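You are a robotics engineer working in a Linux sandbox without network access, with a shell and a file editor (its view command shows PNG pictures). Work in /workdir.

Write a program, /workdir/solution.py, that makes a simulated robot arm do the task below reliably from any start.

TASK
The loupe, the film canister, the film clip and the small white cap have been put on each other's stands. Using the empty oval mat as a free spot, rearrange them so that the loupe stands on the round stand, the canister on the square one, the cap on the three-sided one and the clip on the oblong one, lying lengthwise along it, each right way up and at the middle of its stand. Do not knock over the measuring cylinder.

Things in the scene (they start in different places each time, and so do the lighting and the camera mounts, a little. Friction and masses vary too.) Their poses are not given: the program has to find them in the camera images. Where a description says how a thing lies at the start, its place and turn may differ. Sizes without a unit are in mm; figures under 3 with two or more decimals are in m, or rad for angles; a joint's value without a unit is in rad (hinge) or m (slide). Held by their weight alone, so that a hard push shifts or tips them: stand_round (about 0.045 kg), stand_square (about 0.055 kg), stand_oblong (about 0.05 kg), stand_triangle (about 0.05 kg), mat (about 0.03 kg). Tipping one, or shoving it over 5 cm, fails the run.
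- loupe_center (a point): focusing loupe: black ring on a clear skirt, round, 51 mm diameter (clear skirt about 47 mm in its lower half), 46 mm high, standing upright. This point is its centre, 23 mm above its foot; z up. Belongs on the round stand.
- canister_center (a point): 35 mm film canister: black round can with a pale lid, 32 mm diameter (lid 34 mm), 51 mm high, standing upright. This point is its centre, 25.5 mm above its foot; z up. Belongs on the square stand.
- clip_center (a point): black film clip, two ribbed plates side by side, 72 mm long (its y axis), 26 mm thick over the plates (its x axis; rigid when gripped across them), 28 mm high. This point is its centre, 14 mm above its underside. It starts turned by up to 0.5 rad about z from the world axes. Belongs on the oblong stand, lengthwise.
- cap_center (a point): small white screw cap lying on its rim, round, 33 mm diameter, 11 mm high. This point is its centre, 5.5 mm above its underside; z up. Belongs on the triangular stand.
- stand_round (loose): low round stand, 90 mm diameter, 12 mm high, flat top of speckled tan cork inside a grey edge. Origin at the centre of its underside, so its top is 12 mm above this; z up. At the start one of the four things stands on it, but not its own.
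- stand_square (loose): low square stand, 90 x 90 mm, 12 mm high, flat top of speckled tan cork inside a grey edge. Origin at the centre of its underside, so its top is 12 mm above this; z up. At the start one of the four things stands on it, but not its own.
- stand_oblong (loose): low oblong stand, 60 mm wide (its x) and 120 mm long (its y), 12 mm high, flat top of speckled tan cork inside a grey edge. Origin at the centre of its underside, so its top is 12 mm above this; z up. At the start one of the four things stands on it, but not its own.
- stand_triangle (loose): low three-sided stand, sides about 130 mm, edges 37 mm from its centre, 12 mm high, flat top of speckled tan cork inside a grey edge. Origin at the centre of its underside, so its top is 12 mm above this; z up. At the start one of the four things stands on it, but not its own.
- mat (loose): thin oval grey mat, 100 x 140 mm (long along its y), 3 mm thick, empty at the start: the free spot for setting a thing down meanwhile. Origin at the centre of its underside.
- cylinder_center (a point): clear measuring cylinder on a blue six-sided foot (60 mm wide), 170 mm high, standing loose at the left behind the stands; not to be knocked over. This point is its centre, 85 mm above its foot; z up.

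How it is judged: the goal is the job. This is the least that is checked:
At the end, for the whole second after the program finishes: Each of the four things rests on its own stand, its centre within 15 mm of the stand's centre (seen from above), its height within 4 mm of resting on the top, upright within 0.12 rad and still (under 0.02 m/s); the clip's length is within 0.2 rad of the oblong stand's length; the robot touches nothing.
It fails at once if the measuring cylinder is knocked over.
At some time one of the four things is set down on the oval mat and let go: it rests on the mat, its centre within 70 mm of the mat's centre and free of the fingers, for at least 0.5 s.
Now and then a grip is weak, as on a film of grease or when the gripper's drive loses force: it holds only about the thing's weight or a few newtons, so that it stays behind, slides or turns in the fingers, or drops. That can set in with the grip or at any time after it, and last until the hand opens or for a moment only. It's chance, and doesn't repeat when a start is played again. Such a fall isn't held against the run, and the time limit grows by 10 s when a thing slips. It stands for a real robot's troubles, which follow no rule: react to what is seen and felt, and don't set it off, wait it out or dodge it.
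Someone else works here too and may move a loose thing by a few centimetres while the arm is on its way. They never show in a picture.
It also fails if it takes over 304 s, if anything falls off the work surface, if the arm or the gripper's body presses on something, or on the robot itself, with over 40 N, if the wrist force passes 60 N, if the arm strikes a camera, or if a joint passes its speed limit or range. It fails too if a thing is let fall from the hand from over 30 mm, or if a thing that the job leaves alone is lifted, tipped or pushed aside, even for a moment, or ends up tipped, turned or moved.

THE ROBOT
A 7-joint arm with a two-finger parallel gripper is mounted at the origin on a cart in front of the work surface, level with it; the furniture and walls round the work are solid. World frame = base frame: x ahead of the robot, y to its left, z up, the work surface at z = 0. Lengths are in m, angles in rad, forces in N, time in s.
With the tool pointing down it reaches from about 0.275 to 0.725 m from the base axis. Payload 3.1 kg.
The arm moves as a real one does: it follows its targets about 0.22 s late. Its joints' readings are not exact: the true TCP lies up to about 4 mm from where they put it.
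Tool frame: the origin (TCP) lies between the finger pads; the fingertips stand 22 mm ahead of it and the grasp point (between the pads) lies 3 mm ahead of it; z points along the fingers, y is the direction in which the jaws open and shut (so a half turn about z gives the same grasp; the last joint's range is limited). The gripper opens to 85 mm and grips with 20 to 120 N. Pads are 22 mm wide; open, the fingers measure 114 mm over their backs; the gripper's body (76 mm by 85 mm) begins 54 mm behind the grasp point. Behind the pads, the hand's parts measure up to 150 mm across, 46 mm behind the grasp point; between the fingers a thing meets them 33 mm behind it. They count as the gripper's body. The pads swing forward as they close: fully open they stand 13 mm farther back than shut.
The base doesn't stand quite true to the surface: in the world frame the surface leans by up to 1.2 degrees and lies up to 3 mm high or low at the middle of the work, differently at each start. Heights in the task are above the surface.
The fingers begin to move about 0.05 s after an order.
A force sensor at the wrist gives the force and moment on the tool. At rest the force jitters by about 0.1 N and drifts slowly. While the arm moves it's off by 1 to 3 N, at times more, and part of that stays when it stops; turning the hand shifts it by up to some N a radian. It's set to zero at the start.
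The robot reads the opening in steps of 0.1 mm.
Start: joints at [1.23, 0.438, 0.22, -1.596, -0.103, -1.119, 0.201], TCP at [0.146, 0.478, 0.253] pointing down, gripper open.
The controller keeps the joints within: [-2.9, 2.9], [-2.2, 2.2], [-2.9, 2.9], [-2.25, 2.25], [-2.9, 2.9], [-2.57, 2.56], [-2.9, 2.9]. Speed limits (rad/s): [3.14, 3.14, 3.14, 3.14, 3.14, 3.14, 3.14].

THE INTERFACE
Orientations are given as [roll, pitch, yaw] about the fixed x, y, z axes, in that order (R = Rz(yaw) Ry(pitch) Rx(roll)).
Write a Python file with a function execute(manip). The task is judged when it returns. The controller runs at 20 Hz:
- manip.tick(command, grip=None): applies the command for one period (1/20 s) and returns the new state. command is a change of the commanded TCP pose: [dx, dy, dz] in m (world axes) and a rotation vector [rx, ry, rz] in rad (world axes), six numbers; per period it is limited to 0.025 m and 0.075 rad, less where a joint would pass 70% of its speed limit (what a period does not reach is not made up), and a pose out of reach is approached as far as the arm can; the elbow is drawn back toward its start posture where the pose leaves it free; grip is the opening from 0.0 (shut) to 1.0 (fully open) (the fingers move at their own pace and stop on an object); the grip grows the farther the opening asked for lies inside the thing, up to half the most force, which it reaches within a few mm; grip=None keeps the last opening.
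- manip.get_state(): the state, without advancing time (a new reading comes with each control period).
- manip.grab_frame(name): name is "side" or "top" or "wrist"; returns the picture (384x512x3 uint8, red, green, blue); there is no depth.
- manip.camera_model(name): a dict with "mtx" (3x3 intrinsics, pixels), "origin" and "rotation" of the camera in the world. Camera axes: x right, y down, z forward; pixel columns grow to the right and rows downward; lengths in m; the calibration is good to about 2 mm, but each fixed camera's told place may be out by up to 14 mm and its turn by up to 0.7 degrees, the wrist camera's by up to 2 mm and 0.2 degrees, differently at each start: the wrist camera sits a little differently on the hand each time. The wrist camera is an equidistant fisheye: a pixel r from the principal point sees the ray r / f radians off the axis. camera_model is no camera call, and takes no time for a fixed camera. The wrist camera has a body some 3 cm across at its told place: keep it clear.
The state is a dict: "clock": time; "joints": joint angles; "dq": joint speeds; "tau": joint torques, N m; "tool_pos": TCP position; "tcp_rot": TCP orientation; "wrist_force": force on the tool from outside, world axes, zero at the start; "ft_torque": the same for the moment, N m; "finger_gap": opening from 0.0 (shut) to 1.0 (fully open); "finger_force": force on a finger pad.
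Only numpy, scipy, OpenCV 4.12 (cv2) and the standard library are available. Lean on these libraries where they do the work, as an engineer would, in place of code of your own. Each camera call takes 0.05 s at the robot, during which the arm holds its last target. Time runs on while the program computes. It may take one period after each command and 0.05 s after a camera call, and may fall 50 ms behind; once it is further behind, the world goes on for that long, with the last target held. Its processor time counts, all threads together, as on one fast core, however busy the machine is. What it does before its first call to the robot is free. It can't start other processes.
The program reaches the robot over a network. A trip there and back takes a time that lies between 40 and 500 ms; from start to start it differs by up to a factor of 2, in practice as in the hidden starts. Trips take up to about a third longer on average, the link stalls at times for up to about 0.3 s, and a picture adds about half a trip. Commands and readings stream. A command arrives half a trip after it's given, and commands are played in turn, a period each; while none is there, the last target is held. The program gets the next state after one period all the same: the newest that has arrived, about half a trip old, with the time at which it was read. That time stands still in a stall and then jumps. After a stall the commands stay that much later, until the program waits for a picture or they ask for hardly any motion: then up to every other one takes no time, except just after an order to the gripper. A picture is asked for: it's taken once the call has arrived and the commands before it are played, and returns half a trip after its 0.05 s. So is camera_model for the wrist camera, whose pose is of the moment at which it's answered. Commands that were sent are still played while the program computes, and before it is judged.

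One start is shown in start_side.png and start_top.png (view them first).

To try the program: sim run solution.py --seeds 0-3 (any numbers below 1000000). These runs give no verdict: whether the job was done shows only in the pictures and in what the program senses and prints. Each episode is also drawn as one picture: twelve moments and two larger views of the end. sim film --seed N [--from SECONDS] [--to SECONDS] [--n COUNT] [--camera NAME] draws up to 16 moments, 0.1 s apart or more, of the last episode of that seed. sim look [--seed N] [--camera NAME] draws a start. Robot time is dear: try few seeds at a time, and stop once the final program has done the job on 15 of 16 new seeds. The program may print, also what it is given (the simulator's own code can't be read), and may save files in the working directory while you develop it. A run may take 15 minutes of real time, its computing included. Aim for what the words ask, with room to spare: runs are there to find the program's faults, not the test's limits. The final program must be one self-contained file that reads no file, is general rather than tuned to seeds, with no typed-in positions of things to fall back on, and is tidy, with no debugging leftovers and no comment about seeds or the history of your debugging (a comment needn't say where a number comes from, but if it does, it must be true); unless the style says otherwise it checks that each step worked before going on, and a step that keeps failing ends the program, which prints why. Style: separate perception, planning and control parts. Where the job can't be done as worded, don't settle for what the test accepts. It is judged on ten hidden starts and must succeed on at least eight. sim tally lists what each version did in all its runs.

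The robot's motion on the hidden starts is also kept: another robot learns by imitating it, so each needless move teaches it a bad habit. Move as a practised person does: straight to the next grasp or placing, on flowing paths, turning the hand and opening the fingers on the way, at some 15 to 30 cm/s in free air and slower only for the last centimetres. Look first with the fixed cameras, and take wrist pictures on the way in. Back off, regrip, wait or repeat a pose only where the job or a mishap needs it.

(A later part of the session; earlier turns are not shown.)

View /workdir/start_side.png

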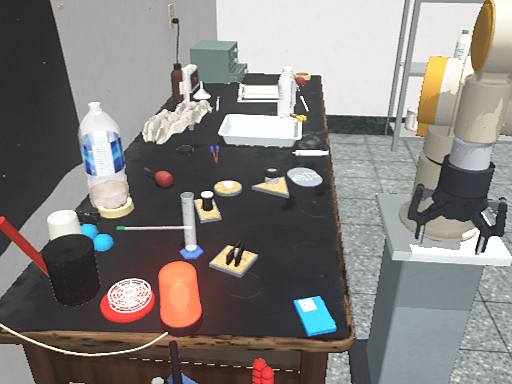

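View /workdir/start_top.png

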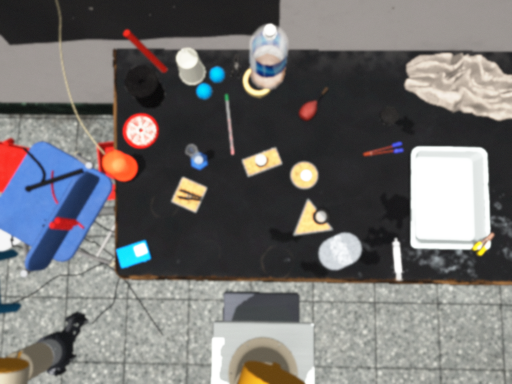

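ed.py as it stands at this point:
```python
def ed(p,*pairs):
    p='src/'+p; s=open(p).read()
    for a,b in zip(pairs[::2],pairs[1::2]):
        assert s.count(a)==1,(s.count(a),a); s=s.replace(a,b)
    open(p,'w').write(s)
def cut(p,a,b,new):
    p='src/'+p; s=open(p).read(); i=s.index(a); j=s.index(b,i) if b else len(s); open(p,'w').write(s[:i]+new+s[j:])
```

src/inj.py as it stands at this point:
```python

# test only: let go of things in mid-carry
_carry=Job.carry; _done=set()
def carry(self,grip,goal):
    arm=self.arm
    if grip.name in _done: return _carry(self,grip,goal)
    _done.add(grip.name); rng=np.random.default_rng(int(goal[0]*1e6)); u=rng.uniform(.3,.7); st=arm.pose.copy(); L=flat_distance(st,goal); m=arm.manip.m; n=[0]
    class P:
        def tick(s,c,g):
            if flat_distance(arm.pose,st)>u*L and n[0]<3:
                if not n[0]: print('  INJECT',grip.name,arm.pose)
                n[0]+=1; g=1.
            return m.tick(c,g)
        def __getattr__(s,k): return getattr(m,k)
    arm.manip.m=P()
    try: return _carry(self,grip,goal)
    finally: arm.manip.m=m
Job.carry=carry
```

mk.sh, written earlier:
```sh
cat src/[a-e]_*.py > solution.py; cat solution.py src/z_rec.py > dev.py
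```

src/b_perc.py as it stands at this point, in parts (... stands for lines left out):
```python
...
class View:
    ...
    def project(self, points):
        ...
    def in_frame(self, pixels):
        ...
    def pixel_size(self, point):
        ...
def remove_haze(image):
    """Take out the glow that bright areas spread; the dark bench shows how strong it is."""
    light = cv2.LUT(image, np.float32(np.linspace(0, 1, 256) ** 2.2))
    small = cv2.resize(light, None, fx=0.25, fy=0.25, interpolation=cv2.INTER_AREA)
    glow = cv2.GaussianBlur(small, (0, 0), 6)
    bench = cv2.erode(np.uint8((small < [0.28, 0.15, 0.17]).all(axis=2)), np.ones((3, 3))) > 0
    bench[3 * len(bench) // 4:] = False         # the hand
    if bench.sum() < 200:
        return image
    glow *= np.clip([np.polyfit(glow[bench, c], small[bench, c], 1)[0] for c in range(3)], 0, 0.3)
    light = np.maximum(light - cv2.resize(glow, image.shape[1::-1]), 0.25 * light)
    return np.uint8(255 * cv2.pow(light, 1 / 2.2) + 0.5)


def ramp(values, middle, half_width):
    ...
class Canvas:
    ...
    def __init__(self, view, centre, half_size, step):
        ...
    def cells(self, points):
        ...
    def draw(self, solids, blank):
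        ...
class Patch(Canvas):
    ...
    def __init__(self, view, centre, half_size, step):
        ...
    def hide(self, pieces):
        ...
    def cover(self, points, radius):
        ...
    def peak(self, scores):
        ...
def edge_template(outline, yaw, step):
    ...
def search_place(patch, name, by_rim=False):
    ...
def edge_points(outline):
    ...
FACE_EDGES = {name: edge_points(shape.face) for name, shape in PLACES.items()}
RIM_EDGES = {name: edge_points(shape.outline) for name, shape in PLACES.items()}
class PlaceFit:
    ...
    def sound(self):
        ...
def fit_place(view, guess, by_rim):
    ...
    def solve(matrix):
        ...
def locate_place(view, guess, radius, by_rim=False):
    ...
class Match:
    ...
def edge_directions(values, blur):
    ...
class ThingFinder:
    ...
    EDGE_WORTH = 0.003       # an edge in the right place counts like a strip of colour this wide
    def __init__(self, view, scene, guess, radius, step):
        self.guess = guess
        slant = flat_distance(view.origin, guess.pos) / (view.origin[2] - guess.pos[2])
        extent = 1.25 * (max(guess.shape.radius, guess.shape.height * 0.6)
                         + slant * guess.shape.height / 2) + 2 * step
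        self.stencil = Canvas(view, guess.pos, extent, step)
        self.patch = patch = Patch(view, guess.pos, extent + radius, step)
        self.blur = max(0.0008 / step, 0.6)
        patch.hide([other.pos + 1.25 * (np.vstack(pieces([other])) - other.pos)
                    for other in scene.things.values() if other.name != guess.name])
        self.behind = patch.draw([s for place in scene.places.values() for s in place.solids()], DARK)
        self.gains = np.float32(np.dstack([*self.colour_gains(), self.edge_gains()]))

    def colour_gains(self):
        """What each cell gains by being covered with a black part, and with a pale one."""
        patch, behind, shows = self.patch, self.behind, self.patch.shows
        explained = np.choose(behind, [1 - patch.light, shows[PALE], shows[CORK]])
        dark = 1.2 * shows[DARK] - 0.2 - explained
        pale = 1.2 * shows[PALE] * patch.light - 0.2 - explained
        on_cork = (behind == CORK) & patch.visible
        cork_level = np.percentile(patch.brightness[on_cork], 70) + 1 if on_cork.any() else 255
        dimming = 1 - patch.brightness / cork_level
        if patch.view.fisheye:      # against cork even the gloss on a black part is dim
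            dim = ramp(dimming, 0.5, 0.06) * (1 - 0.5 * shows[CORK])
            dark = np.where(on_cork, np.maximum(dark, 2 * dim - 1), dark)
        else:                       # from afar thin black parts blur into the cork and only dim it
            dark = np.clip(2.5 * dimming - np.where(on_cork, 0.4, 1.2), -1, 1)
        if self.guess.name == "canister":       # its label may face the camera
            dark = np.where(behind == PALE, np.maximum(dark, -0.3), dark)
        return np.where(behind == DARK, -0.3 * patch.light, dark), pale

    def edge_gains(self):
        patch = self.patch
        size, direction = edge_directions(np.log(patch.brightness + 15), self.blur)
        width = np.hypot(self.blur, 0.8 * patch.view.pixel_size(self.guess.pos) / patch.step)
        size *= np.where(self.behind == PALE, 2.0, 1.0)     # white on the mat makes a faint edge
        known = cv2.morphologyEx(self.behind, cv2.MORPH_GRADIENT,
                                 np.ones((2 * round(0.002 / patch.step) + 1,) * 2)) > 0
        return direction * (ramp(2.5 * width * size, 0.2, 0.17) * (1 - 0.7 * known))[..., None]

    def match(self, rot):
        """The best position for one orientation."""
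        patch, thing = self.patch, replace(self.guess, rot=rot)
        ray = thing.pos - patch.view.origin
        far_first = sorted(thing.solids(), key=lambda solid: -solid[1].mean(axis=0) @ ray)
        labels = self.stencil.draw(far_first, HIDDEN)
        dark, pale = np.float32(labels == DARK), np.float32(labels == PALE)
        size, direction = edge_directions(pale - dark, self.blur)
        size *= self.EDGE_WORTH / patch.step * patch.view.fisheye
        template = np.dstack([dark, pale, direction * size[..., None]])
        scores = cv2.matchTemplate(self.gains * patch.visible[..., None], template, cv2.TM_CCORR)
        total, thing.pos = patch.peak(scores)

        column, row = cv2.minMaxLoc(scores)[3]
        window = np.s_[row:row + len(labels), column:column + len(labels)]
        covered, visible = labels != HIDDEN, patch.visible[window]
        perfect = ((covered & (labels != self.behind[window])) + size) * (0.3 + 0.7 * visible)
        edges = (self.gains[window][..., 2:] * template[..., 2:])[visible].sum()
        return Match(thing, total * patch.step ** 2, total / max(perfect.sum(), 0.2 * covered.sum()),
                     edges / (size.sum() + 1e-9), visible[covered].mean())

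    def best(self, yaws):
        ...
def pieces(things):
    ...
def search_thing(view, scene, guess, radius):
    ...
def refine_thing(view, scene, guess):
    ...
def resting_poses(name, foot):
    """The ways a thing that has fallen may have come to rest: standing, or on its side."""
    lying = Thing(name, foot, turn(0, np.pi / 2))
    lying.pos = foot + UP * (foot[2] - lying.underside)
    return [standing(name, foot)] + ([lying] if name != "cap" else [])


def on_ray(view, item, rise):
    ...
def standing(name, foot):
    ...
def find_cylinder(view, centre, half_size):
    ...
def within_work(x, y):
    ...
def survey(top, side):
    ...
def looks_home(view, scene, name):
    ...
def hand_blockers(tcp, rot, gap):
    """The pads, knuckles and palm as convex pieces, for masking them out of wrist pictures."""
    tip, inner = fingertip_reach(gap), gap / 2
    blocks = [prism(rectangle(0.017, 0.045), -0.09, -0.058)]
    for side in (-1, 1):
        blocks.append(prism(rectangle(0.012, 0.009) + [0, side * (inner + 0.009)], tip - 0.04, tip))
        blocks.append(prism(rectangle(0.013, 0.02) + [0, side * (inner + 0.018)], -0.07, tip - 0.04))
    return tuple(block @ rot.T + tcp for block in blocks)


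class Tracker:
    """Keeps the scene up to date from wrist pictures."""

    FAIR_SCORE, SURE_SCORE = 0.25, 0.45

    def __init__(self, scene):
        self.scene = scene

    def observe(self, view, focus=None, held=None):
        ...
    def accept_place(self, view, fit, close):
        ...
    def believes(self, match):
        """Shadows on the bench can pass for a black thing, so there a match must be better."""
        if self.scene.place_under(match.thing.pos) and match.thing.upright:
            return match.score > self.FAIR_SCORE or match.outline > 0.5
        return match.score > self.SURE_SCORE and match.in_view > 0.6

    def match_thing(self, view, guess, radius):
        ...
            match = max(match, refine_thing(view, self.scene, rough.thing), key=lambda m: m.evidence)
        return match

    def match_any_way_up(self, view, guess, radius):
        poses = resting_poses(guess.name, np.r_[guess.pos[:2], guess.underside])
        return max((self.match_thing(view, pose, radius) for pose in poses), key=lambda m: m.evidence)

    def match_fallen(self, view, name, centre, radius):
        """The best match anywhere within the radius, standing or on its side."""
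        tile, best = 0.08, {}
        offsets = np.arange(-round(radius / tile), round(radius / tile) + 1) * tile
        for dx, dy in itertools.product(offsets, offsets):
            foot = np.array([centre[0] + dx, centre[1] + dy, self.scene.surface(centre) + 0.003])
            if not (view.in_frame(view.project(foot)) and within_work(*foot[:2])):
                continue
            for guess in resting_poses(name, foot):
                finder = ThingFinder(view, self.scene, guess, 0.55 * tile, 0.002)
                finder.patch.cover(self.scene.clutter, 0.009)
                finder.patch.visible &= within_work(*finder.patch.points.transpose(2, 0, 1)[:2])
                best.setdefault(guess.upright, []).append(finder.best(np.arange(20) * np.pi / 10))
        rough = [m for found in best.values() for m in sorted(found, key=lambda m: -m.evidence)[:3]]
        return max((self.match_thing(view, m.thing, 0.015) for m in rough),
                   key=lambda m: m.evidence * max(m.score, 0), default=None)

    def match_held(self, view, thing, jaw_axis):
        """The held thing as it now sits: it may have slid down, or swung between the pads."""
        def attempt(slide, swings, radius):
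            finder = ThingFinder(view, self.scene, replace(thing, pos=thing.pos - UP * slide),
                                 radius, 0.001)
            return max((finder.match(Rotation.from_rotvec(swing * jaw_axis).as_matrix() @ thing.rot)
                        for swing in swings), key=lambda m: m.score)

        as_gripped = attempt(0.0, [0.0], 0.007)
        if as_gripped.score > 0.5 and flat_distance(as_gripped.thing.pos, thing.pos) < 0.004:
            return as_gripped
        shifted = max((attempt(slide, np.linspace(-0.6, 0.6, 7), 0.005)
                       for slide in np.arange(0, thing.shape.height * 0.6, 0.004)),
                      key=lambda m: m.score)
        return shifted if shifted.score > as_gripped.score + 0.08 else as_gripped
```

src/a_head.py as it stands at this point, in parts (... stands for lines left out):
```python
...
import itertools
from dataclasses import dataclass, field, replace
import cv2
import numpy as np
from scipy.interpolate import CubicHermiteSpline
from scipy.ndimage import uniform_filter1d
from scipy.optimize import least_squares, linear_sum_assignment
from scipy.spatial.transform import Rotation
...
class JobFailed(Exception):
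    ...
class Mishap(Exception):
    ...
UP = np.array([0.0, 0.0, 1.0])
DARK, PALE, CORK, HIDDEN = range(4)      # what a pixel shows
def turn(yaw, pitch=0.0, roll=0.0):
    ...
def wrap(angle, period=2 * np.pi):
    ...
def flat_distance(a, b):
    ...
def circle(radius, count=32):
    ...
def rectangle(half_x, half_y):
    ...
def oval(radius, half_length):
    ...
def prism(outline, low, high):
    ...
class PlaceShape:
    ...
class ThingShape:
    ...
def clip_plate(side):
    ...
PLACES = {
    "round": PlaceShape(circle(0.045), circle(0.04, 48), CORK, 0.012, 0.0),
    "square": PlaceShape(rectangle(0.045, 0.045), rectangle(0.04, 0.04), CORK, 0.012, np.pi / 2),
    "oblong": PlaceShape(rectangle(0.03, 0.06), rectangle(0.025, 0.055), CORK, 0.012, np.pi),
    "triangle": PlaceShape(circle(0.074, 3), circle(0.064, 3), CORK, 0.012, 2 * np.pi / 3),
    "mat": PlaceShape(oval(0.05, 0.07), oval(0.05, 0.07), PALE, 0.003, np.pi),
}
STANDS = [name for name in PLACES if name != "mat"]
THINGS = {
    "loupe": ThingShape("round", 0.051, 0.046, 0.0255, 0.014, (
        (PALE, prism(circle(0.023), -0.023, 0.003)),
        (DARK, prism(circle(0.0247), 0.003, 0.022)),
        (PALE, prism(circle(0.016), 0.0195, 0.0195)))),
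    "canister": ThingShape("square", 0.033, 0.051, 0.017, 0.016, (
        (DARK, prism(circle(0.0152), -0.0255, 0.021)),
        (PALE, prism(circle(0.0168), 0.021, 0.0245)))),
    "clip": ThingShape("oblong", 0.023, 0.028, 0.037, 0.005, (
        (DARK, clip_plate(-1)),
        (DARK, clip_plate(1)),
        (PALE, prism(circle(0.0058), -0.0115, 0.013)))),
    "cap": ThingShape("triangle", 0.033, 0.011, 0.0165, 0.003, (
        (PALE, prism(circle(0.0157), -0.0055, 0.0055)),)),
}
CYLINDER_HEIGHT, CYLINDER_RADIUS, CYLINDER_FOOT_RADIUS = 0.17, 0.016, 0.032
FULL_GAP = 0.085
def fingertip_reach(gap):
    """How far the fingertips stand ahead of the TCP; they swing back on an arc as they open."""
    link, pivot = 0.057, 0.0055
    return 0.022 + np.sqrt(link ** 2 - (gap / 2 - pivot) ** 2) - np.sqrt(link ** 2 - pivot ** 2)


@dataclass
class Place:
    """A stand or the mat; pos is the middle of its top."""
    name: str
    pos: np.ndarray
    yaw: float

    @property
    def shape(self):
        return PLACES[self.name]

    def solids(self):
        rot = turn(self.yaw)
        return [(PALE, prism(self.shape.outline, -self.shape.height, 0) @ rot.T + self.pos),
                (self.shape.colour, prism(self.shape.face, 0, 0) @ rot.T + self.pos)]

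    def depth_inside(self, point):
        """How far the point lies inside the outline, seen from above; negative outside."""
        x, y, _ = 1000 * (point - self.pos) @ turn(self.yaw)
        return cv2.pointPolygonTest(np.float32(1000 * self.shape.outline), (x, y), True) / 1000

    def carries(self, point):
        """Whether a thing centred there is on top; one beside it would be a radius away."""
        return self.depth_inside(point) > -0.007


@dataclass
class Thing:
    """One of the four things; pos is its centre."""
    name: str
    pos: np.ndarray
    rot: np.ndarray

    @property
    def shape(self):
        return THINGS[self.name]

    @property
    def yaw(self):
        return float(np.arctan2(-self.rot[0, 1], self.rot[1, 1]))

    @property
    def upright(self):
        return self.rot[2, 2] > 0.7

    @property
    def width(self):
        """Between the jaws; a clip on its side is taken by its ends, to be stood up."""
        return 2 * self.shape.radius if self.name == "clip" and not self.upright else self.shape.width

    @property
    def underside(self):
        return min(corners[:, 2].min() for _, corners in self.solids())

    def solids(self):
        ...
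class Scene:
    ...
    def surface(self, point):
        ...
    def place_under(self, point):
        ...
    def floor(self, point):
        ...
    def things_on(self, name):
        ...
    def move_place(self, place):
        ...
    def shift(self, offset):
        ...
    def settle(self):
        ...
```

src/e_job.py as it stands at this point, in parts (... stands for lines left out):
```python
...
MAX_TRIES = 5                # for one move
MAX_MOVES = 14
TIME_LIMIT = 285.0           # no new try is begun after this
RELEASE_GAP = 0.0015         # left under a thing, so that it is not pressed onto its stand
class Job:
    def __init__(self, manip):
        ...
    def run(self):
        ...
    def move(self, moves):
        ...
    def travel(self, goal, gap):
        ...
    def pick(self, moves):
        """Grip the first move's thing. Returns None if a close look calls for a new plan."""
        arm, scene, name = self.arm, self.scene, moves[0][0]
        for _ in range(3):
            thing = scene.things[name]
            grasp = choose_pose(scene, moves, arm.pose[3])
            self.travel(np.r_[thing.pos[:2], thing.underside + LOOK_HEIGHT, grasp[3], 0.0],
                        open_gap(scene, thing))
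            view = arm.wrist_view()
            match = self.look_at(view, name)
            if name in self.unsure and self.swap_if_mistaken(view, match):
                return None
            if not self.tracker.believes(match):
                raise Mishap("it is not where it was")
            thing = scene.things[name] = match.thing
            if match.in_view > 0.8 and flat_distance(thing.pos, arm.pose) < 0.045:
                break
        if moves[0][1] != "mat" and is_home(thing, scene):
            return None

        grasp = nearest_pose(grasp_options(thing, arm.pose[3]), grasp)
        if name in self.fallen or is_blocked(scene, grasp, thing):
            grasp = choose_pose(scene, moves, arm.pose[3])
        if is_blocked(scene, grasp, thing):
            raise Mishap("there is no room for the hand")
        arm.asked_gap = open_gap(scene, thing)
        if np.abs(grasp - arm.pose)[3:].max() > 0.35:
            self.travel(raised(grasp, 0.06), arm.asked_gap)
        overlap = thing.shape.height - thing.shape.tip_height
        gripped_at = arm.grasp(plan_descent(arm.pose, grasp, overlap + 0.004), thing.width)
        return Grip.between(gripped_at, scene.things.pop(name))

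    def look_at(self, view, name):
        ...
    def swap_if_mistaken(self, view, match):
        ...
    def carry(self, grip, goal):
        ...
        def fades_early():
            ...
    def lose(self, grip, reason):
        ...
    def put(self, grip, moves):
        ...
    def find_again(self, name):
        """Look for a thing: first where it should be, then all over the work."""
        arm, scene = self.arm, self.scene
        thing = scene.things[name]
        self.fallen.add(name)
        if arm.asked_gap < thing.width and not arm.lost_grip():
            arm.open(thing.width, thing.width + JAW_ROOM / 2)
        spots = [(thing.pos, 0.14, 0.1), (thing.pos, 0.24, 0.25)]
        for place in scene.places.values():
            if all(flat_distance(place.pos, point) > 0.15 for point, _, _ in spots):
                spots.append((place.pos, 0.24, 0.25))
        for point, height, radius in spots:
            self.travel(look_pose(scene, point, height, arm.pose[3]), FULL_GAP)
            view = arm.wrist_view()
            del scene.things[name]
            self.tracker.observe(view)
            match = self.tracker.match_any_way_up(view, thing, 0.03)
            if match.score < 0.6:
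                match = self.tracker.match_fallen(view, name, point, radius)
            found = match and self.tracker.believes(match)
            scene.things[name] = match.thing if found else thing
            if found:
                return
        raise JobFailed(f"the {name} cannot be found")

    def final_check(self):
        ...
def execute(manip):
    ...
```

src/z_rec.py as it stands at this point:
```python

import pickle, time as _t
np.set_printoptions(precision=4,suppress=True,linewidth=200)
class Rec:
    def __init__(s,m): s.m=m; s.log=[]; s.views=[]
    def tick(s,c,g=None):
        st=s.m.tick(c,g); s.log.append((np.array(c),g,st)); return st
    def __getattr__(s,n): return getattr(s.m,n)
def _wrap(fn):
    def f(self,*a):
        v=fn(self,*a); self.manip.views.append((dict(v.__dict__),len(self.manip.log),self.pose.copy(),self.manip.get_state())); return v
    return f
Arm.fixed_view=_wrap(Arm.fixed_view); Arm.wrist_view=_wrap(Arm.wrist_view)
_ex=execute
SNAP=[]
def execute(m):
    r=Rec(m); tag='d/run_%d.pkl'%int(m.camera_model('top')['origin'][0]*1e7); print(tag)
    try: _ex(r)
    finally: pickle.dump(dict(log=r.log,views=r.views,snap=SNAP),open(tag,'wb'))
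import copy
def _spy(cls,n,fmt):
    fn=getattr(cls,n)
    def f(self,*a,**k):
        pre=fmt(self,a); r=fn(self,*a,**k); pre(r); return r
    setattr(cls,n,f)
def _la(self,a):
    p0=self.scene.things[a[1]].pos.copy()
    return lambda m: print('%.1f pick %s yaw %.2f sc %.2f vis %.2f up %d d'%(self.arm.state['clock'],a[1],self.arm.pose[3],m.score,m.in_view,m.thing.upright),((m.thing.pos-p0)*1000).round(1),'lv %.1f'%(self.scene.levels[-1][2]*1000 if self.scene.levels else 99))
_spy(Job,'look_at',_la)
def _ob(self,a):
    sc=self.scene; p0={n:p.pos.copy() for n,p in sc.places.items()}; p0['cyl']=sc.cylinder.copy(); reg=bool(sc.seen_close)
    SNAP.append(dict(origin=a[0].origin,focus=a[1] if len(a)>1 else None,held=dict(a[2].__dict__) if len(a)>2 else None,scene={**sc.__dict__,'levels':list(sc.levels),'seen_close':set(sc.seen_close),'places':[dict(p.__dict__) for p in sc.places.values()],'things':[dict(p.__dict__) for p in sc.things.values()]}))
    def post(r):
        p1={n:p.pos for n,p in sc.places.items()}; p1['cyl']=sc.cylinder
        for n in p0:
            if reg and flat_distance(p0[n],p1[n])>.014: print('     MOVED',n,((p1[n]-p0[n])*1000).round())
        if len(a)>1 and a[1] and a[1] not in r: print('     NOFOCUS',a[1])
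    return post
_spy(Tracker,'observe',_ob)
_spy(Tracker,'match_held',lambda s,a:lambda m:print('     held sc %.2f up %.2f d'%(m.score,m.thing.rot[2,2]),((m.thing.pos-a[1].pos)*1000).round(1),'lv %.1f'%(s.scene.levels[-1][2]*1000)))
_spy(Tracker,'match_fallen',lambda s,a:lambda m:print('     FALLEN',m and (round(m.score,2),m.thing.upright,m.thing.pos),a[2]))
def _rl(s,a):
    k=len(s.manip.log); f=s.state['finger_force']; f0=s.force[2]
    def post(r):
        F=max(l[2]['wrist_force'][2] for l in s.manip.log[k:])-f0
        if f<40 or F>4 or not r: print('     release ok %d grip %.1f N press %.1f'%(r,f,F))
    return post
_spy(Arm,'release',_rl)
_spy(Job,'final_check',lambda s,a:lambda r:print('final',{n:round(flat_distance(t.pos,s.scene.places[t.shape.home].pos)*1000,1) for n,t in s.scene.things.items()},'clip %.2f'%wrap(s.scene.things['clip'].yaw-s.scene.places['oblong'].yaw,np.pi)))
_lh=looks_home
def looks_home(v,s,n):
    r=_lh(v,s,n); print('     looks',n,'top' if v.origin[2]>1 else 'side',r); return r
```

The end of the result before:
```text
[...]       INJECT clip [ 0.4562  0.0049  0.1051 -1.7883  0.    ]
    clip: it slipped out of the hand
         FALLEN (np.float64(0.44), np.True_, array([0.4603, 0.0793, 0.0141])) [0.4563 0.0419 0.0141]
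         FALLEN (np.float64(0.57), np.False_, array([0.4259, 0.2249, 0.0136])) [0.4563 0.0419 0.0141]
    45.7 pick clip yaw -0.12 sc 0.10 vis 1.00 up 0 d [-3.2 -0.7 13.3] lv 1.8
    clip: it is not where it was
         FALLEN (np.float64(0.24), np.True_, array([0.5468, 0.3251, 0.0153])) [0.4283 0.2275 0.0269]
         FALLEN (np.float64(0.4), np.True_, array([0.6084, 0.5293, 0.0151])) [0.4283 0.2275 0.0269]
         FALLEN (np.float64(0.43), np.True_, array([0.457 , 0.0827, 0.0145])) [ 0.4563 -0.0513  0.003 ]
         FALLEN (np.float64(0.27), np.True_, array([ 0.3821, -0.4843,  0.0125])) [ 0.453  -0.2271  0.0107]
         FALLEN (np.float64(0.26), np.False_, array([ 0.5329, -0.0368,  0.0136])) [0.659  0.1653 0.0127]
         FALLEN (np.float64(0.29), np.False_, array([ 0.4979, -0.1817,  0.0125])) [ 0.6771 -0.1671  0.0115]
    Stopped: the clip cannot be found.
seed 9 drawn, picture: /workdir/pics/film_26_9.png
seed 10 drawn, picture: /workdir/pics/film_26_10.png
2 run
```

```bash
cd /workdir; mkdir d/c; mv d/run_* d/c; python3 - <<'E'
exec(open('tl.py').read())
a=load('d/c/run_4108204.pkl')[1]; b=load('d/c/run_4216563.pkl')[1]
ims=[cv2.resize(np.uint8(255*(s[0].image/255)**.7),None,fx=1.3,fy=1.3) for s in (a[1],a[4],a[7],a[11],a[13],b[1],b[5],b[6],b[10])]
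sheet(ims,3)
E
```

View /workdir/d/m.png

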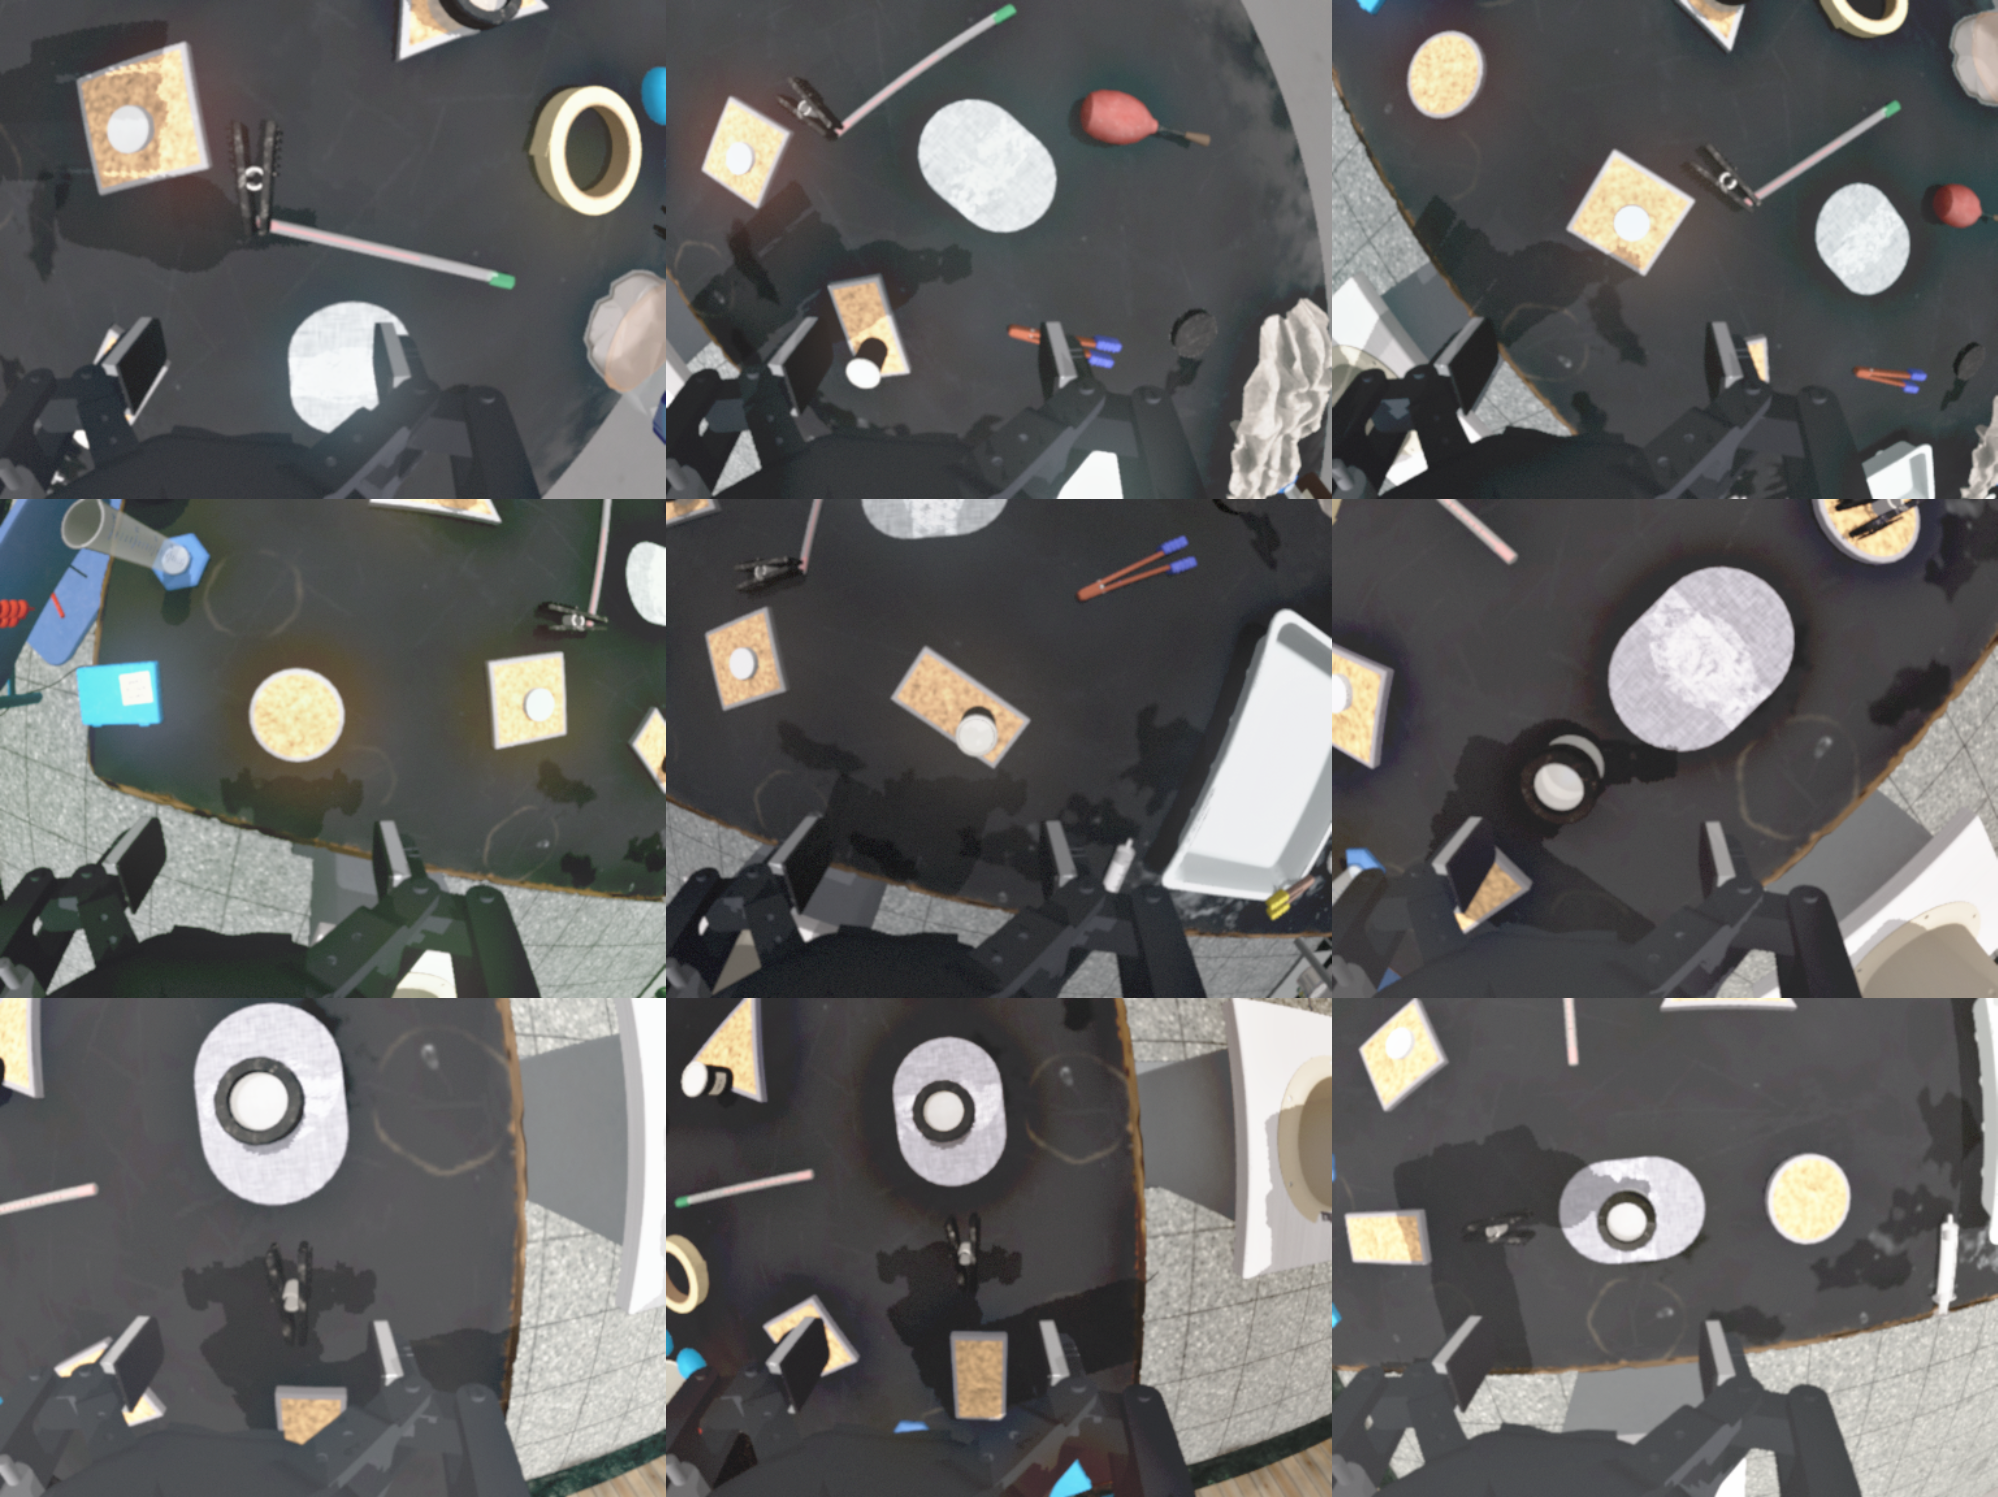

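```bash
cd /workdir; python3 - <<'E'
from ed import *
cut('b_perc.py','    bench = cv2.erode(np.uint8((small','    light = np.maximum(light','''    bench = cv2.erode(np.uint8((small < [0.28, 0.15, 0.17]).all(axis=2)), np.ones((5, 5))) > 0
    for channel in range(3):        # going by slopes, which the even tone of a shadow leaves alone
        seen, expected = [np.array(np.gradient(a[..., channel]))[:, bench] for a in (small, glow)]
        steepness = (expected ** 2).sum(axis=0)
        steep = steepness > 0.008 ** 2
        ratios = (seen * expected).sum(axis=0)[steep] / steepness[steep]
        glow[..., channel] *= np.clip(np.median(ratios), 0, 0.3) if len(ratios) > 30 else 0
''')
cut('a_head.py','    @property\n    def width','    @property\n    def underside','')
import re
for p in ('c_plan.py','e_job.py'):
    s=open('src/'+p).read().replace('thing.width','thing.shape.width'); open('src/'+p,'w').write(s)
ed('b_perc.py','if name != "cap" else []','if name in ("canister", "loupe") else []',
'''        self.gains = np.float32(''','''        self.border = self.near_change(self.behind == DARK, 0.005 + 0.008 * slant)
        self.gains = np.float32(''','''    def colour_gains(self):''','''    def near_change(self, labels, distance):
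        kernel = np.ones((2 * round(distance / self.patch.step) + 1,) * 2)
        return cv2.morphologyEx(np.uint8(labels), cv2.MORPH_GRADIENT, kernel) > 0

    def colour_gains(self):''','''        known = cv2.morphologyEx(self.behind, cv2.MORPH_GRADIENT,
                                 np.ones((2 * round(0.002 / patch.step) + 1,) * 2)) > 0
''','''        known = self.near_change(self.behind, 0.002)
''')
cut('b_perc.py','        if patch.view.fisheye:      # against','    def edge_gains','''        if not patch.view.fisheye:      # from afar thin black parts blur into the cork and dim it
            dark = np.clip(2.5 * dimming - np.where(on_cork, 0.4, 1.2), -1, 1)
            return np.where(behind == DARK, -0.3 * patch.light, dark), pale

        # Against cork even the gloss on a black part is dim. The stands' own walls may be dark.
        dim = ramp(dimming, 0.5, 0.06) * (1 - 0.5 * shows[CORK])
        dark = np.where(on_cork, np.maximum(dark, 2 * dim - 1), dark)
        dark = np.where(self.border, np.minimum(dark, 0.2), dark)
        if self.guess.name == "canister":       # its label may face the camera
            dark = np.where(behind == PALE, np.maximum(dark, -0.3), dark)

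        # On the dark bench a thing shows only as a departure from the even tone round it.
        tone = cv2.medianBlur(np.uint8(patch.brightness), 2 * int(0.018 / patch.step) + 1)
        departure = (patch.brightness - tone) / (tone + 15.0) * ~self.border
        on_bench = 0.45 * ramp(np.abs(departure), 0.12, 0.08) - 0.1 - 0.6 * patch.light
        pale_on_bench = np.maximum(pale, 2 * ramp(departure, 0.5, 0.25) - 1 - 2 * shows[CORK])
        return np.where(behind == DARK, on_bench, dark), np.where(behind == DARK, pale_on_bench, pale)

''')
ed('b_perc.py','''        perfect = ((covered & (labels != self.behind[window])) + size) * (0.3 + 0.7 * visible)
''','''        contrast = np.where(labels != self.behind[window], 1.0, 0.15 * dark)
        perfect = (covered * contrast + size) * (0.3 + 0.7 * visible)
''')
cut('b_perc.py','    def match_fallen','    def match_held','''    def match_fallen(self, view, guess):
        """The best match at any spot in the view that the known scene does not explain."""
        below = np.r_[view.origin[:2], self.scene.surface(guess.pos)]
        finder = ThingFinder(view, self.scene, standing(guess.name, below), view.origin[2], 0.002)
        patch = finder.patch
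        patch.cover(self.scene.clutter, 0.01)
        patch.cover(np.linspace(0, UP * CYLINDER_HEIGHT, 12) + self.scene.cylinder, 0.04)
        odd = (finder.gains[..., :2].max(axis=2) > 0.5) & patch.visible & ~finder.border
        odd &= within_work(patch.points[..., 0], patch.points[..., 1])
        odd = cv2.morphologyEx(np.uint8(odd), cv2.MORPH_CLOSE, np.ones((7, 7)))
        _, _, stats, centres = cv2.connectedComponentsWithStats(odd)
        spots = [patch.points[round(row), round(column)]
                 for column, row in centres[1:][stats[1:, cv2.CC_STAT_AREA] >= 6]]
        best = None
        for spot in [guess.pos] + sorted(spots, key=lambda p: flat_distance(p, guess.pos))[:8]:
            match = self.match_any_way_up(view, standing(guess.name, np.r_[spot[:2], below[2]]), 0.03)
            if self.believes(match) and (best is None or match.score > best.score):
                best = match
                if match.score > 0.65:
                    break
        return best

''')
ed('b_perc.py','match.score > self.SURE_SCORE and match.in_view > 0.6','match.score > self.BENCH_SCORE and match.in_view > 0.6','FAIR_SCORE, SURE_SCORE = 0.25, 0.45','FAIR_SCORE, BENCH_SCORE, SURE_SCORE = 0.25, 0.33, 0.45')
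cut('e_job.py','        spots = [(thing.pos','        raise JobFailed(f"the {name} cannot','''        spots = [(thing.pos, 0.14), (thing.pos, 0.24)]
        for place in scene.places.values():
            if all(flat_distance(place.pos, point) > 0.12 for point, _ in spots):
                spots.append((place.pos, 0.24))
        for point, height in spots:
            self.travel(look_pose(scene, point, height, arm.pose[3]), FULL_GAP)
            view = arm.wrist_view()
            del scene.things[name]
            self.tracker.observe(view)
            match = self.tracker.match_fallen(view, thing)
            scene.things[name] = match.thing if match else thing
            if match:
                return
''')
ed('z_rec.py','m.thing.pos),a[2]))','m.thing.pos),a[1].pos))')
exec(open('tl.py').read())
for f,i in [('b/run_4108204',8),('b/run_4108204',2),('b/run_4313203',6),('b/run_4136232',10),('b/run_3881023',3),('b/run_3881023',1)]:
    r=pickle.load(open('d/'+f+'.pkl','rb')); im=r['views'][i+2][0]['image']; print(f,np.percentile((im.astype(int)-remove_haze(im)).reshape(-1,3),99,axis=0))
Tracker.believes=lambda s,m:(L.append((round(float(m.score),2),round(flat_distance(m.thing.pos,T)*1000))),m.score>.25)[1]
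for f,T,I in (('d/c/run_4108204.pkl',(.593,.017),range(1,15)),('d/c/run_4216563.pkl',(.459,.08),range(5,14))):
    S=load(f)[1]
    for i in I:
        v,sc,fo,_,_=S[i]; sc.things.pop('clip',0); tr=Tracker(sc); tr.observe(v); L=[]; t=time.time(); m=tr.match_fallen(v,standing('clip',np.array([T[0]+.03,T[1]-.04,0]))); print(i,'%.1f'%(time.time()-t),sorted(L)[::-1][:5])
E
```

```text
b/run_4108204 [26. 26. 25.]
b/run_4108204 [43. 27. 18.]
b/run_4313203 [26. 18. 15.]
b/run_4136232 [1. 0. 0.]
b/run_3881023 [0. 0. 0.]
b/run_3881023 [2. 1. 2.]
1 0.6 [(0.38, 34), (0.38, 2), (0.28, 239), (0.08, 286), (0.04, 151)]
2 0.4 [(0.23, 56), (0.22, 56), (0.05, 106)]
3 0.6 [(0.63, 2), (0.51, 5), (0.49, 6), (0.04, 133), (-0.02, 201)]
4 0.5 [(0.59, 2), (0.3, 45), (0.1, 291), (0.03, 275)]
5 1.1 [(0.52, 7), (0.52, 7), (0.11, 176), (0.03, 435), (0.03, 143)]
6 1.1 [(0.3, 389), (0.28, 397), (0.21, 328), (0.17, 360), (0.04, 28)]
7 0.8 [(0.52, 1), (0.35, 33), (0.18, 447), (0.14, 423), (0.06, 165)]
8 0.7 [(0.23, 37), (0.08, 26), (0.06, 355), (0.01, 285), (-0.0, 177)]
9 1.1 [(0.55, 3), (0.5, 4), (0.4, 248), (0.28, 127), (0.04, 168)]
10 1.0 [(0.59, 4), (0.56, 5), (0.24, 352), (0.04, 406), (-0.01, 178)]
11 1.1 [(0.56, 6), (0.55, 7), (0.48, 17), (0.19, 139), (0.16, 388)]
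12 0.3 [(0.71, 1), (0.61, 4), (0.57, 6)]
13 1.1 [(0.61, 2), (0.52, 5), (0.42, 8), (0.14, 325), (0.07, 334)]
14 1.0 [(0.5, 3), (0.24, 39), (0.08, 254), (0.02, 137), (0.01, 216)]
5 0.7 [(0.55, 1), (0.43, 5), (0.19, 210), (0.08, 129), (0.0, 165)]
6 1.0 [(0.63, 3), (0.63, 3), (0.63, 3), (0.46, 5), (0.22, 247)]
7 0.8 [(0.61, 2), (0.3, 5), (0.08, 204), (0.08, 186), (0.06, 206)]
8 0.7 [(0.61, 2), (0.3, 5), (0.22, 389), (0.15, 240), (0.06, 255)]
9 1.1 [(0.55, 4), (0.28, 475), (0.26, 6), (0.23, 466), (0.07, 239)]
10 1.1 [(0.53, 3), (0.34, 5), (0.31, 548), (0.22, 628), (0.16, 517)]
11 1.0 [(0.58, 4), (0.51, 5), (0.43, 581), (0.23, 523), (0.07, 551)]
12 1.1 [(0.1, 206), (0.01, 19), (-0.02, 314), (-0.09, 250), (-0.09, 184)]
13 1.1 [(0.22, 306), (0.22, 305), (0.16, 28), (-0.01, 300), (-0.03, 324)]
```

```bash
cd /workdir; python3 - <<'E'
from ed import *
ed('b_perc.py','''        return np.where(behind == DARK, on_bench''','''        if self.guess.name == "clip":           # its small bright spring is the surest sign of it
            pale_on_bench *= 2
        return np.where(behind == DARK, on_bench''')
cut('b_perc.py','        best = None\n        for spot','    def match_held','''        best, best_rating = None, 0.0
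        for spot in [guess.pos] + sorted(spots, key=lambda p: flat_distance(p, guess.pos))[:8]:
            match = self.match_any_way_up(view, standing(guess.name, np.r_[spot[:2], below[2]]), 0.03)
            rating = match.score - 0.3 * flat_distance(match.thing.pos, below)  # less sure far aside
            if rating > best_rating and self.believes(replace(match, score=rating)):
                best, best_rating = match, rating
            if best_rating > 0.6:
                break
        return best

''')
ed('b_perc.py','0.25, 0.33, 0.45','0.25, 0.36, 0.45')
E
sh mk.sh; sim run inj.py --seeds 9-12
```

```text
seed 9: ran (110.47 s, 5.72 s of it while the program computed)
  peaks (forces smoothed over 0.04 s; joint_speed as a share of its limit): {'wrist_N': 12.44, 'joint_speed': 0.63}
  printed:
    d/run_4108204.pkl
    5.1 pick clip yaw 1.83 sc 0.56 vis 1.00 up 1 d [-13.4  -7.8  -1.4] lv -1.4
      INJECT clip [0.5139 0.1283 0.0661 1.8726 0.    ]
    clip: it slipped out of the hand
         FALLEN (np.float64(0.55), np.True_, array([0.5206, 0.1403, 0.0128])) [0.5388 0.0981 0.0128]
    15.3 pick clip yaw 1.71 sc 0.70 vis 1.00 up 1 d [-0. -0. -0.] lv -1.4
         held sc 0.33 up 1.00 d [ 1. -1.  0.] lv -2.2
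    24.8 pick loupe yaw 1.73 sc 0.62 vis 1.00 up 1 d [ 5.1  3.3 -3.8] lv -5.6
      INJECT loupe [0.585  0.2064 0.0805 1.7308 0.    ]
    loupe: it slipped out of the hand
         FALLEN (np.float64(0.65), np.False_, array([0.5505, 0.2279, 0.0214])) [0.5537 0.2175 0.0197]
    33.8 pick loupe yaw 2.92 sc 0.70 vis 1.00 up 0 d [-0.4  4.4  0.1] lv -5.6
         held sc 0.67 up 0.61 d [ 4. -1.  0.] lv -0.9
         FALLEN (np.float64(0.65), np.True_, array([0.4197, 0.2536, 0.0336])) [0.4183 0.2536 0.0336]
    49.4 pick cap yaw 2.40 sc 0.76 vis 1.00 up 1 d [ 2.  -0.4  0.4] lv -1.1
      INJECT cap [ 0.5841  0.1021  0.0673  2.3164 -0.    ]
    cap: it slipped out of the hand
         FALLEN (np.float64(0.75), np.True_, array([0.4986, 0.0271, 0.0164])) [0.5009 0.026  0.0164]
    56.7 pick cap yaw 2.10 sc 0.75 vis 1.00 up 1 d [0.1 0.8 0.1] lv -1.1
    cap: it slipped out of the hand
         FALLEN (np.float64(0.75), np.True_, array([0.4998, 0.0301, 0.0164])) [0.4982 0.0288 0.0164]
    63.8 pick cap yaw 2.10 sc 0.75 vis 1.00 up 1 d [1.1 1.9 0.1] lv -0.9
         held sc 0.78 up 1.00 d [1. 0. 0.] lv -6.5
    73.3 pick canister yaw 1.93 sc 0.87 vis 1.00 up 1 d [ 1.2 -0.5 -1.9] lv -2.2
      INJECT canister [ 0.5008 -0.1061  0.0846  1.9297 -0.    ]
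    canister: it slipped out of the hand
         FALLEN (np.float64(0.69), np.False_, array([ 0.4682, -0.068 ,  0.0159])) [ 0.5006 -0.0685  0.0243]
    82.2 pick canister yaw 2.13 sc 0.71 vis 1.00 up 0 d [-1.2  2.   0.1] lv -2.2
         held sc 0.75 up 0.61 d [ 3. -6.  0.] lv 0.6
         FALLEN (np.float64(0.67), np.True_, array([0.5078, 0.0317, 0.0366])) [0.5043 0.0325 0.0366]
    97.8 pick clip yaw 1.73 sc 0.42 vis 1.00 up 1 d [1.3 1.3 0.3] lv -1.8
         held sc 0.44 up 0.98 d [ -3.  -5. -12.] lv 0.7
    clip: it may have shifted in the hand
         FALLEN (np.float64(0.67), np.True_, array([ 0.5065, -0.1999,  0.0247])) [ 0.5068 -0.2049  0.0247]
         looks canister top True
         looks loupe top True
         looks cap top True
    final {'loupe': 1.4, 'cap': 1.8, 'canister': 3.6, 'clip': 5.1} clip 0.01
    Done: each thing is on its own stand.
seed 10: ran (85.31 s, 16.97 s of it while the program computed)
  peaks (forces smoothed over 0.04 s; joint_speed as a share of its limit): {'wrist_N': 23.63, 'joint_speed': 0.3}
  printed:
    d/run_4216563.pkl
    5.9 pick loupe yaw 0.05 sc 0.49 vis 1.00 up 1 d [-6.  -8.7  0.1] lv 0.1
      INJECT loupe [ 0.4586  0.1221  0.0744 -0.2911  0.    ]
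    loupe: it slipped out of the hand
         FALLEN (np.float64(0.76), np.True_, array([0.4742, 0.1329, 0.0231])) [0.458  0.0914 0.0231]
    14.7 pick loupe yaw -0.99 sc 0.73 vis 1.00 up 1 d [2.4 1.6 0. ] lv 0.1
         held sc 0.61 up 1.00 d [ 2. -3.  0.] lv 0.3
    23.8 pick clip yaw -1.83 sc 0.67 vis 1.00 up 1 d [ 6.2  2.1 -1.7] lv -1.6
      INJECT clip [ 0.4567  0.0182  0.1053 -1.7834 -0.    ]
    clip: it slipped out of the hand
         FALLEN (np.float64(0.31), np.True_, array([ 0.4578, -0.0279,  0.0169])) [0.4569 0.0418 0.0141]
    34.2 pick clip yaw -1.57 sc 0.10 vis 0.30 up 1 d [-7.1 11.3  0.3] lv 0.3
    clip: it is not where it was
         FALLEN None [ 0.4582 -0.0274  0.0172]
         FALLEN (np.float64(0.29), np.True_, array([ 0.4656, -0.0297,  0.0172])) [ 0.4582 -0.0274  0.0172]
    43.2 pick clip yaw -1.09 sc 0.08 vis 0.41 up 1 d [-10.2  18.9   0.1] lv 0.5
    clip: it is not where it was
         FALLEN None [ 0.463  -0.028   0.0173]
         FALLEN (np.float64(0.31), np.True_, array([ 0.448 , -0.0204,  0.0173])) [ 0.463  -0.028   0.0173]
    53.7 pick clip yaw -2.13 sc 0.31 vis 0.47 up 1 d [28.   5.3 -0.3] lv -0.7
    57.2 pick clip yaw -0.38 sc 0.37 vis 0.78 up 1 d [-10.9  19.    0.3] lv 2.1
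    60.8 pick clip yaw -2.13 sc 0.33 vis 0.33 up 1 d [  3.  -33.2  -0.1] lv 0.2
    clip: there is no room for the hand
         FALLEN (np.float64(0.32), np.True_, array([ 0.4674, -0.0306,  0.0173])) [ 0.4681 -0.0292  0.0173]
    67.1 pick clip yaw -1.01 sc 0.10 vis 0.43 up 1 d [-9.9 20.8  0.1] lv 1.0
    clip: it is not where it was
         FALLEN None [ 0.4667 -0.0246  0.0174]
         FALLEN None [ 0.4667 -0.0246  0.0174]
         FALLEN None [ 0.4667 -0.0246  0.0174]
         FALLEN (np.float64(0.34), np.True_, array([0.475 , 0.0182, 0.0174])) [ 0.4667 -0.0246  0.0174]
    Stopped: the clip could not be moved to the oblong place in 5 tries.
seed 11: ran (48.31 s, 5.33 s of it while the program computed)
  peaks (forces smoothed over 0.04 s; joint_speed as a share of its limit): {'wrist_N': 16.36, 'joint_speed': 0.3}
  printed:
    d/run_3750458.pkl
    6.2 pick canister yaw 1.27 sc 0.71 vis 1.00 up 1 d [17.2 -2.  -3.5] lv -3.6
      INJECT canister [0.5269 0.1001 0.0743 1.2739 0.    ]
    canister: it slipped out of the hand
         FALLEN (np.float64(0.56), np.True_, array([0.3119, 0.1668, 0.0232])) [0.4905 0.115  0.0223]
         MOVED cyl [-18.   0.   0.]
    16.6 pick canister yaw 1.27 sc 0.11 vis 1.00 up 0 d [-34.7  25.2  -8.5] lv -3.6
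    canister: it is not where it was
         FALLEN (np.float64(0.71), np.True_, array([0.2766, 0.2573, 0.0236])) [0.3119 0.1668 0.0233]
    21.5 pick canister yaw 1.27 sc 0.47 vis 1.00 up 1 d [-35.5  35.6   0.2] lv -3.6
    23.6 pick canister yaw 1.27 sc 0.50 vis 1.00 up 1 d [-35.5  34.8   0.2] lv -3.6
    25.6 pick canister yaw 1.27 sc 0.49 vis 1.00 up 1 d [-18.4 -33.2   0.1] lv -3.6
    canister: the jaws closed on nothing
         FALLEN (np.float64(0.79), np.True_, array([0.2479, 0.3929, 0.024 ])) [0.1872 0.2946 0.024 ]
    33.2 pick canister yaw 0.40 sc 0.70 vis 0.98 up 1 d [ 25.6 -14.   -0.1] lv -3.6
    canister: the jaws closed on nothing
         FALLEN (np.float64(0.66), np.True_, array([0.2691, 0.4025, 0.0239])) [0.2735 0.3789 0.0238]
    41.0 pick canister yaw 1.27 sc 0.56 vis 1.00 up 1 d [-19.6  34.8   0.1] lv -3.6
    canister: the jaws closed on nothing
         FALLEN (np.float64(0.73), np.True_, array([0.2707, 0.439 , 0.024 ])) [0.2495 0.4374 0.024 ]
    Stopped: the canister could not be moved to the mat place in 5 tries.
seed 12: ran (94.92 s, 8.87 s of it while the program computed)
  peaks (forces smoothed over 0.04 s; joint_speed as a share of its limit): {'wrist_N': 14.6, 'joint_speed': 0.37}
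  printed:
    d/run_3710750.pkl
    4.9 pick clip yaw 1.57 sc 0.62 vis 1.00 up 1 d [ -6.9 -10.3  -1.9] lv -1.9
      INJECT clip [ 0.4647 -0.0039  0.11    1.4908  0.    ]
    clip: it slipped out of the hand
         FALLEN (np.float64(0.64), np.True_, array([ 0.4228, -0.0283,  0.0129])) [ 0.4889 -0.0289  0.0129]
    15.0 pick clip yaw 2.13 sc 0.68 vis 1.00 up 1 d [ 0. -0. -0.] lv -1.9
         held sc 0.53 up 1.00 d [ 1. -3.  0.] lv 5.2
    24.1 pick loupe yaw 2.09 sc 0.59 vis 1.00 up 1 d [2.3 3.9 1.5] lv 5.2
      INJECT loupe [ 0.4032  0.1085  0.0795  2.0944 -0.    ]
    loupe: it slipped out of the hand
         FALLEN (np.float64(0.85), np.True_, array([0.423 , 0.1323, 0.0237])) [0.3959 0.1454 0.0235]
    32.9 pick loupe yaw 2.09 sc 0.75 vis 1.00 up 1 d [ 0.8  2.4 -0. ] lv 5.2
         held sc 0.59 up 1.00 d [0. 1. 0.] lv -2.4
    42.8 pick clip yaw 2.09 sc 0.70 vis 1.00 up 1 d [ 0.4 -0.1  0.2] lv 5.6
         held sc 0.45 up 1.00 d [0. 0. 0.] lv 3.5
    51.3 pick canister yaw 1.60 sc 0.73 vis 1.00 up 1 d [-1.  -1.  -0.4] lv 1.3
      INJECT canister [ 0.621  -0.0851  0.0826  1.5965 -0.    ]
    canister: it slipped out of the hand
         FALLEN None [ 0.647  -0.1164  0.03  ]
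         FALLEN None [ 0.647  -0.1164  0.03  ]
         FALLEN (np.float64(0.64), np.True_, array([0.3879, 0.4697, 0.0222])) [ 0.647  -0.1164  0.03  ]
    71.1 pick canister yaw 1.60 sc 0.76 vis 1.00 up 1 d [ 0.4 21.2 -0.1] lv 1.3
    canister: the jaws closed on nothing
         FALLEN (np.float64(0.72), np.True_, array([0.3875, 0.4925, 0.0221])) [0.3883 0.4909 0.0221]
    77.2 pick canister yaw 1.60 sc 0.73 vis 1.00 up 1 d [-0.  4. -0.] lv 1.3
    canister: the jaws closed on nothing
         FALLEN (np.float64(0.72), np.True_, array([0.3867, 0.4925, 0.0221])) [0.3875 0.4965 0.0221]
    83.2 pick canister yaw 1.60 sc 0.73 vis 1.00 up 1 d [0.8 4.  0. ] lv 1.3
    canister: the jaws closed on nothing
         FALLEN (np.float64(0.72), np.True_, array([0.3871, 0.4925, 0.0221])) [0.3875 0.4965 0.0221]
    89.3 pick canister yaw 1.60 sc 0.74 vis 1.00 up 1 d [0.  3.2 0. ] lv 1.3
    canister: the jaws closed on nothing
         FALLEN (np.float64(0.72), np.True_, array([0.3871, 0.4925, 0.0221])) [0.3871 0.4957 0.0221]
    Stopped: the canister could not be moved to the mat place in 5 tries.
seed 9 drawn, picture: /workdir/pics/film_30_9.png
seed 10 drawn, picture: /workdir/pics/film_30_10.png
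seed 11 drawn, picture: /workdir/pics/film_30_11.png
seed 12 drawn, picture: /workdir/pics/film_30_12.png
4 run
```

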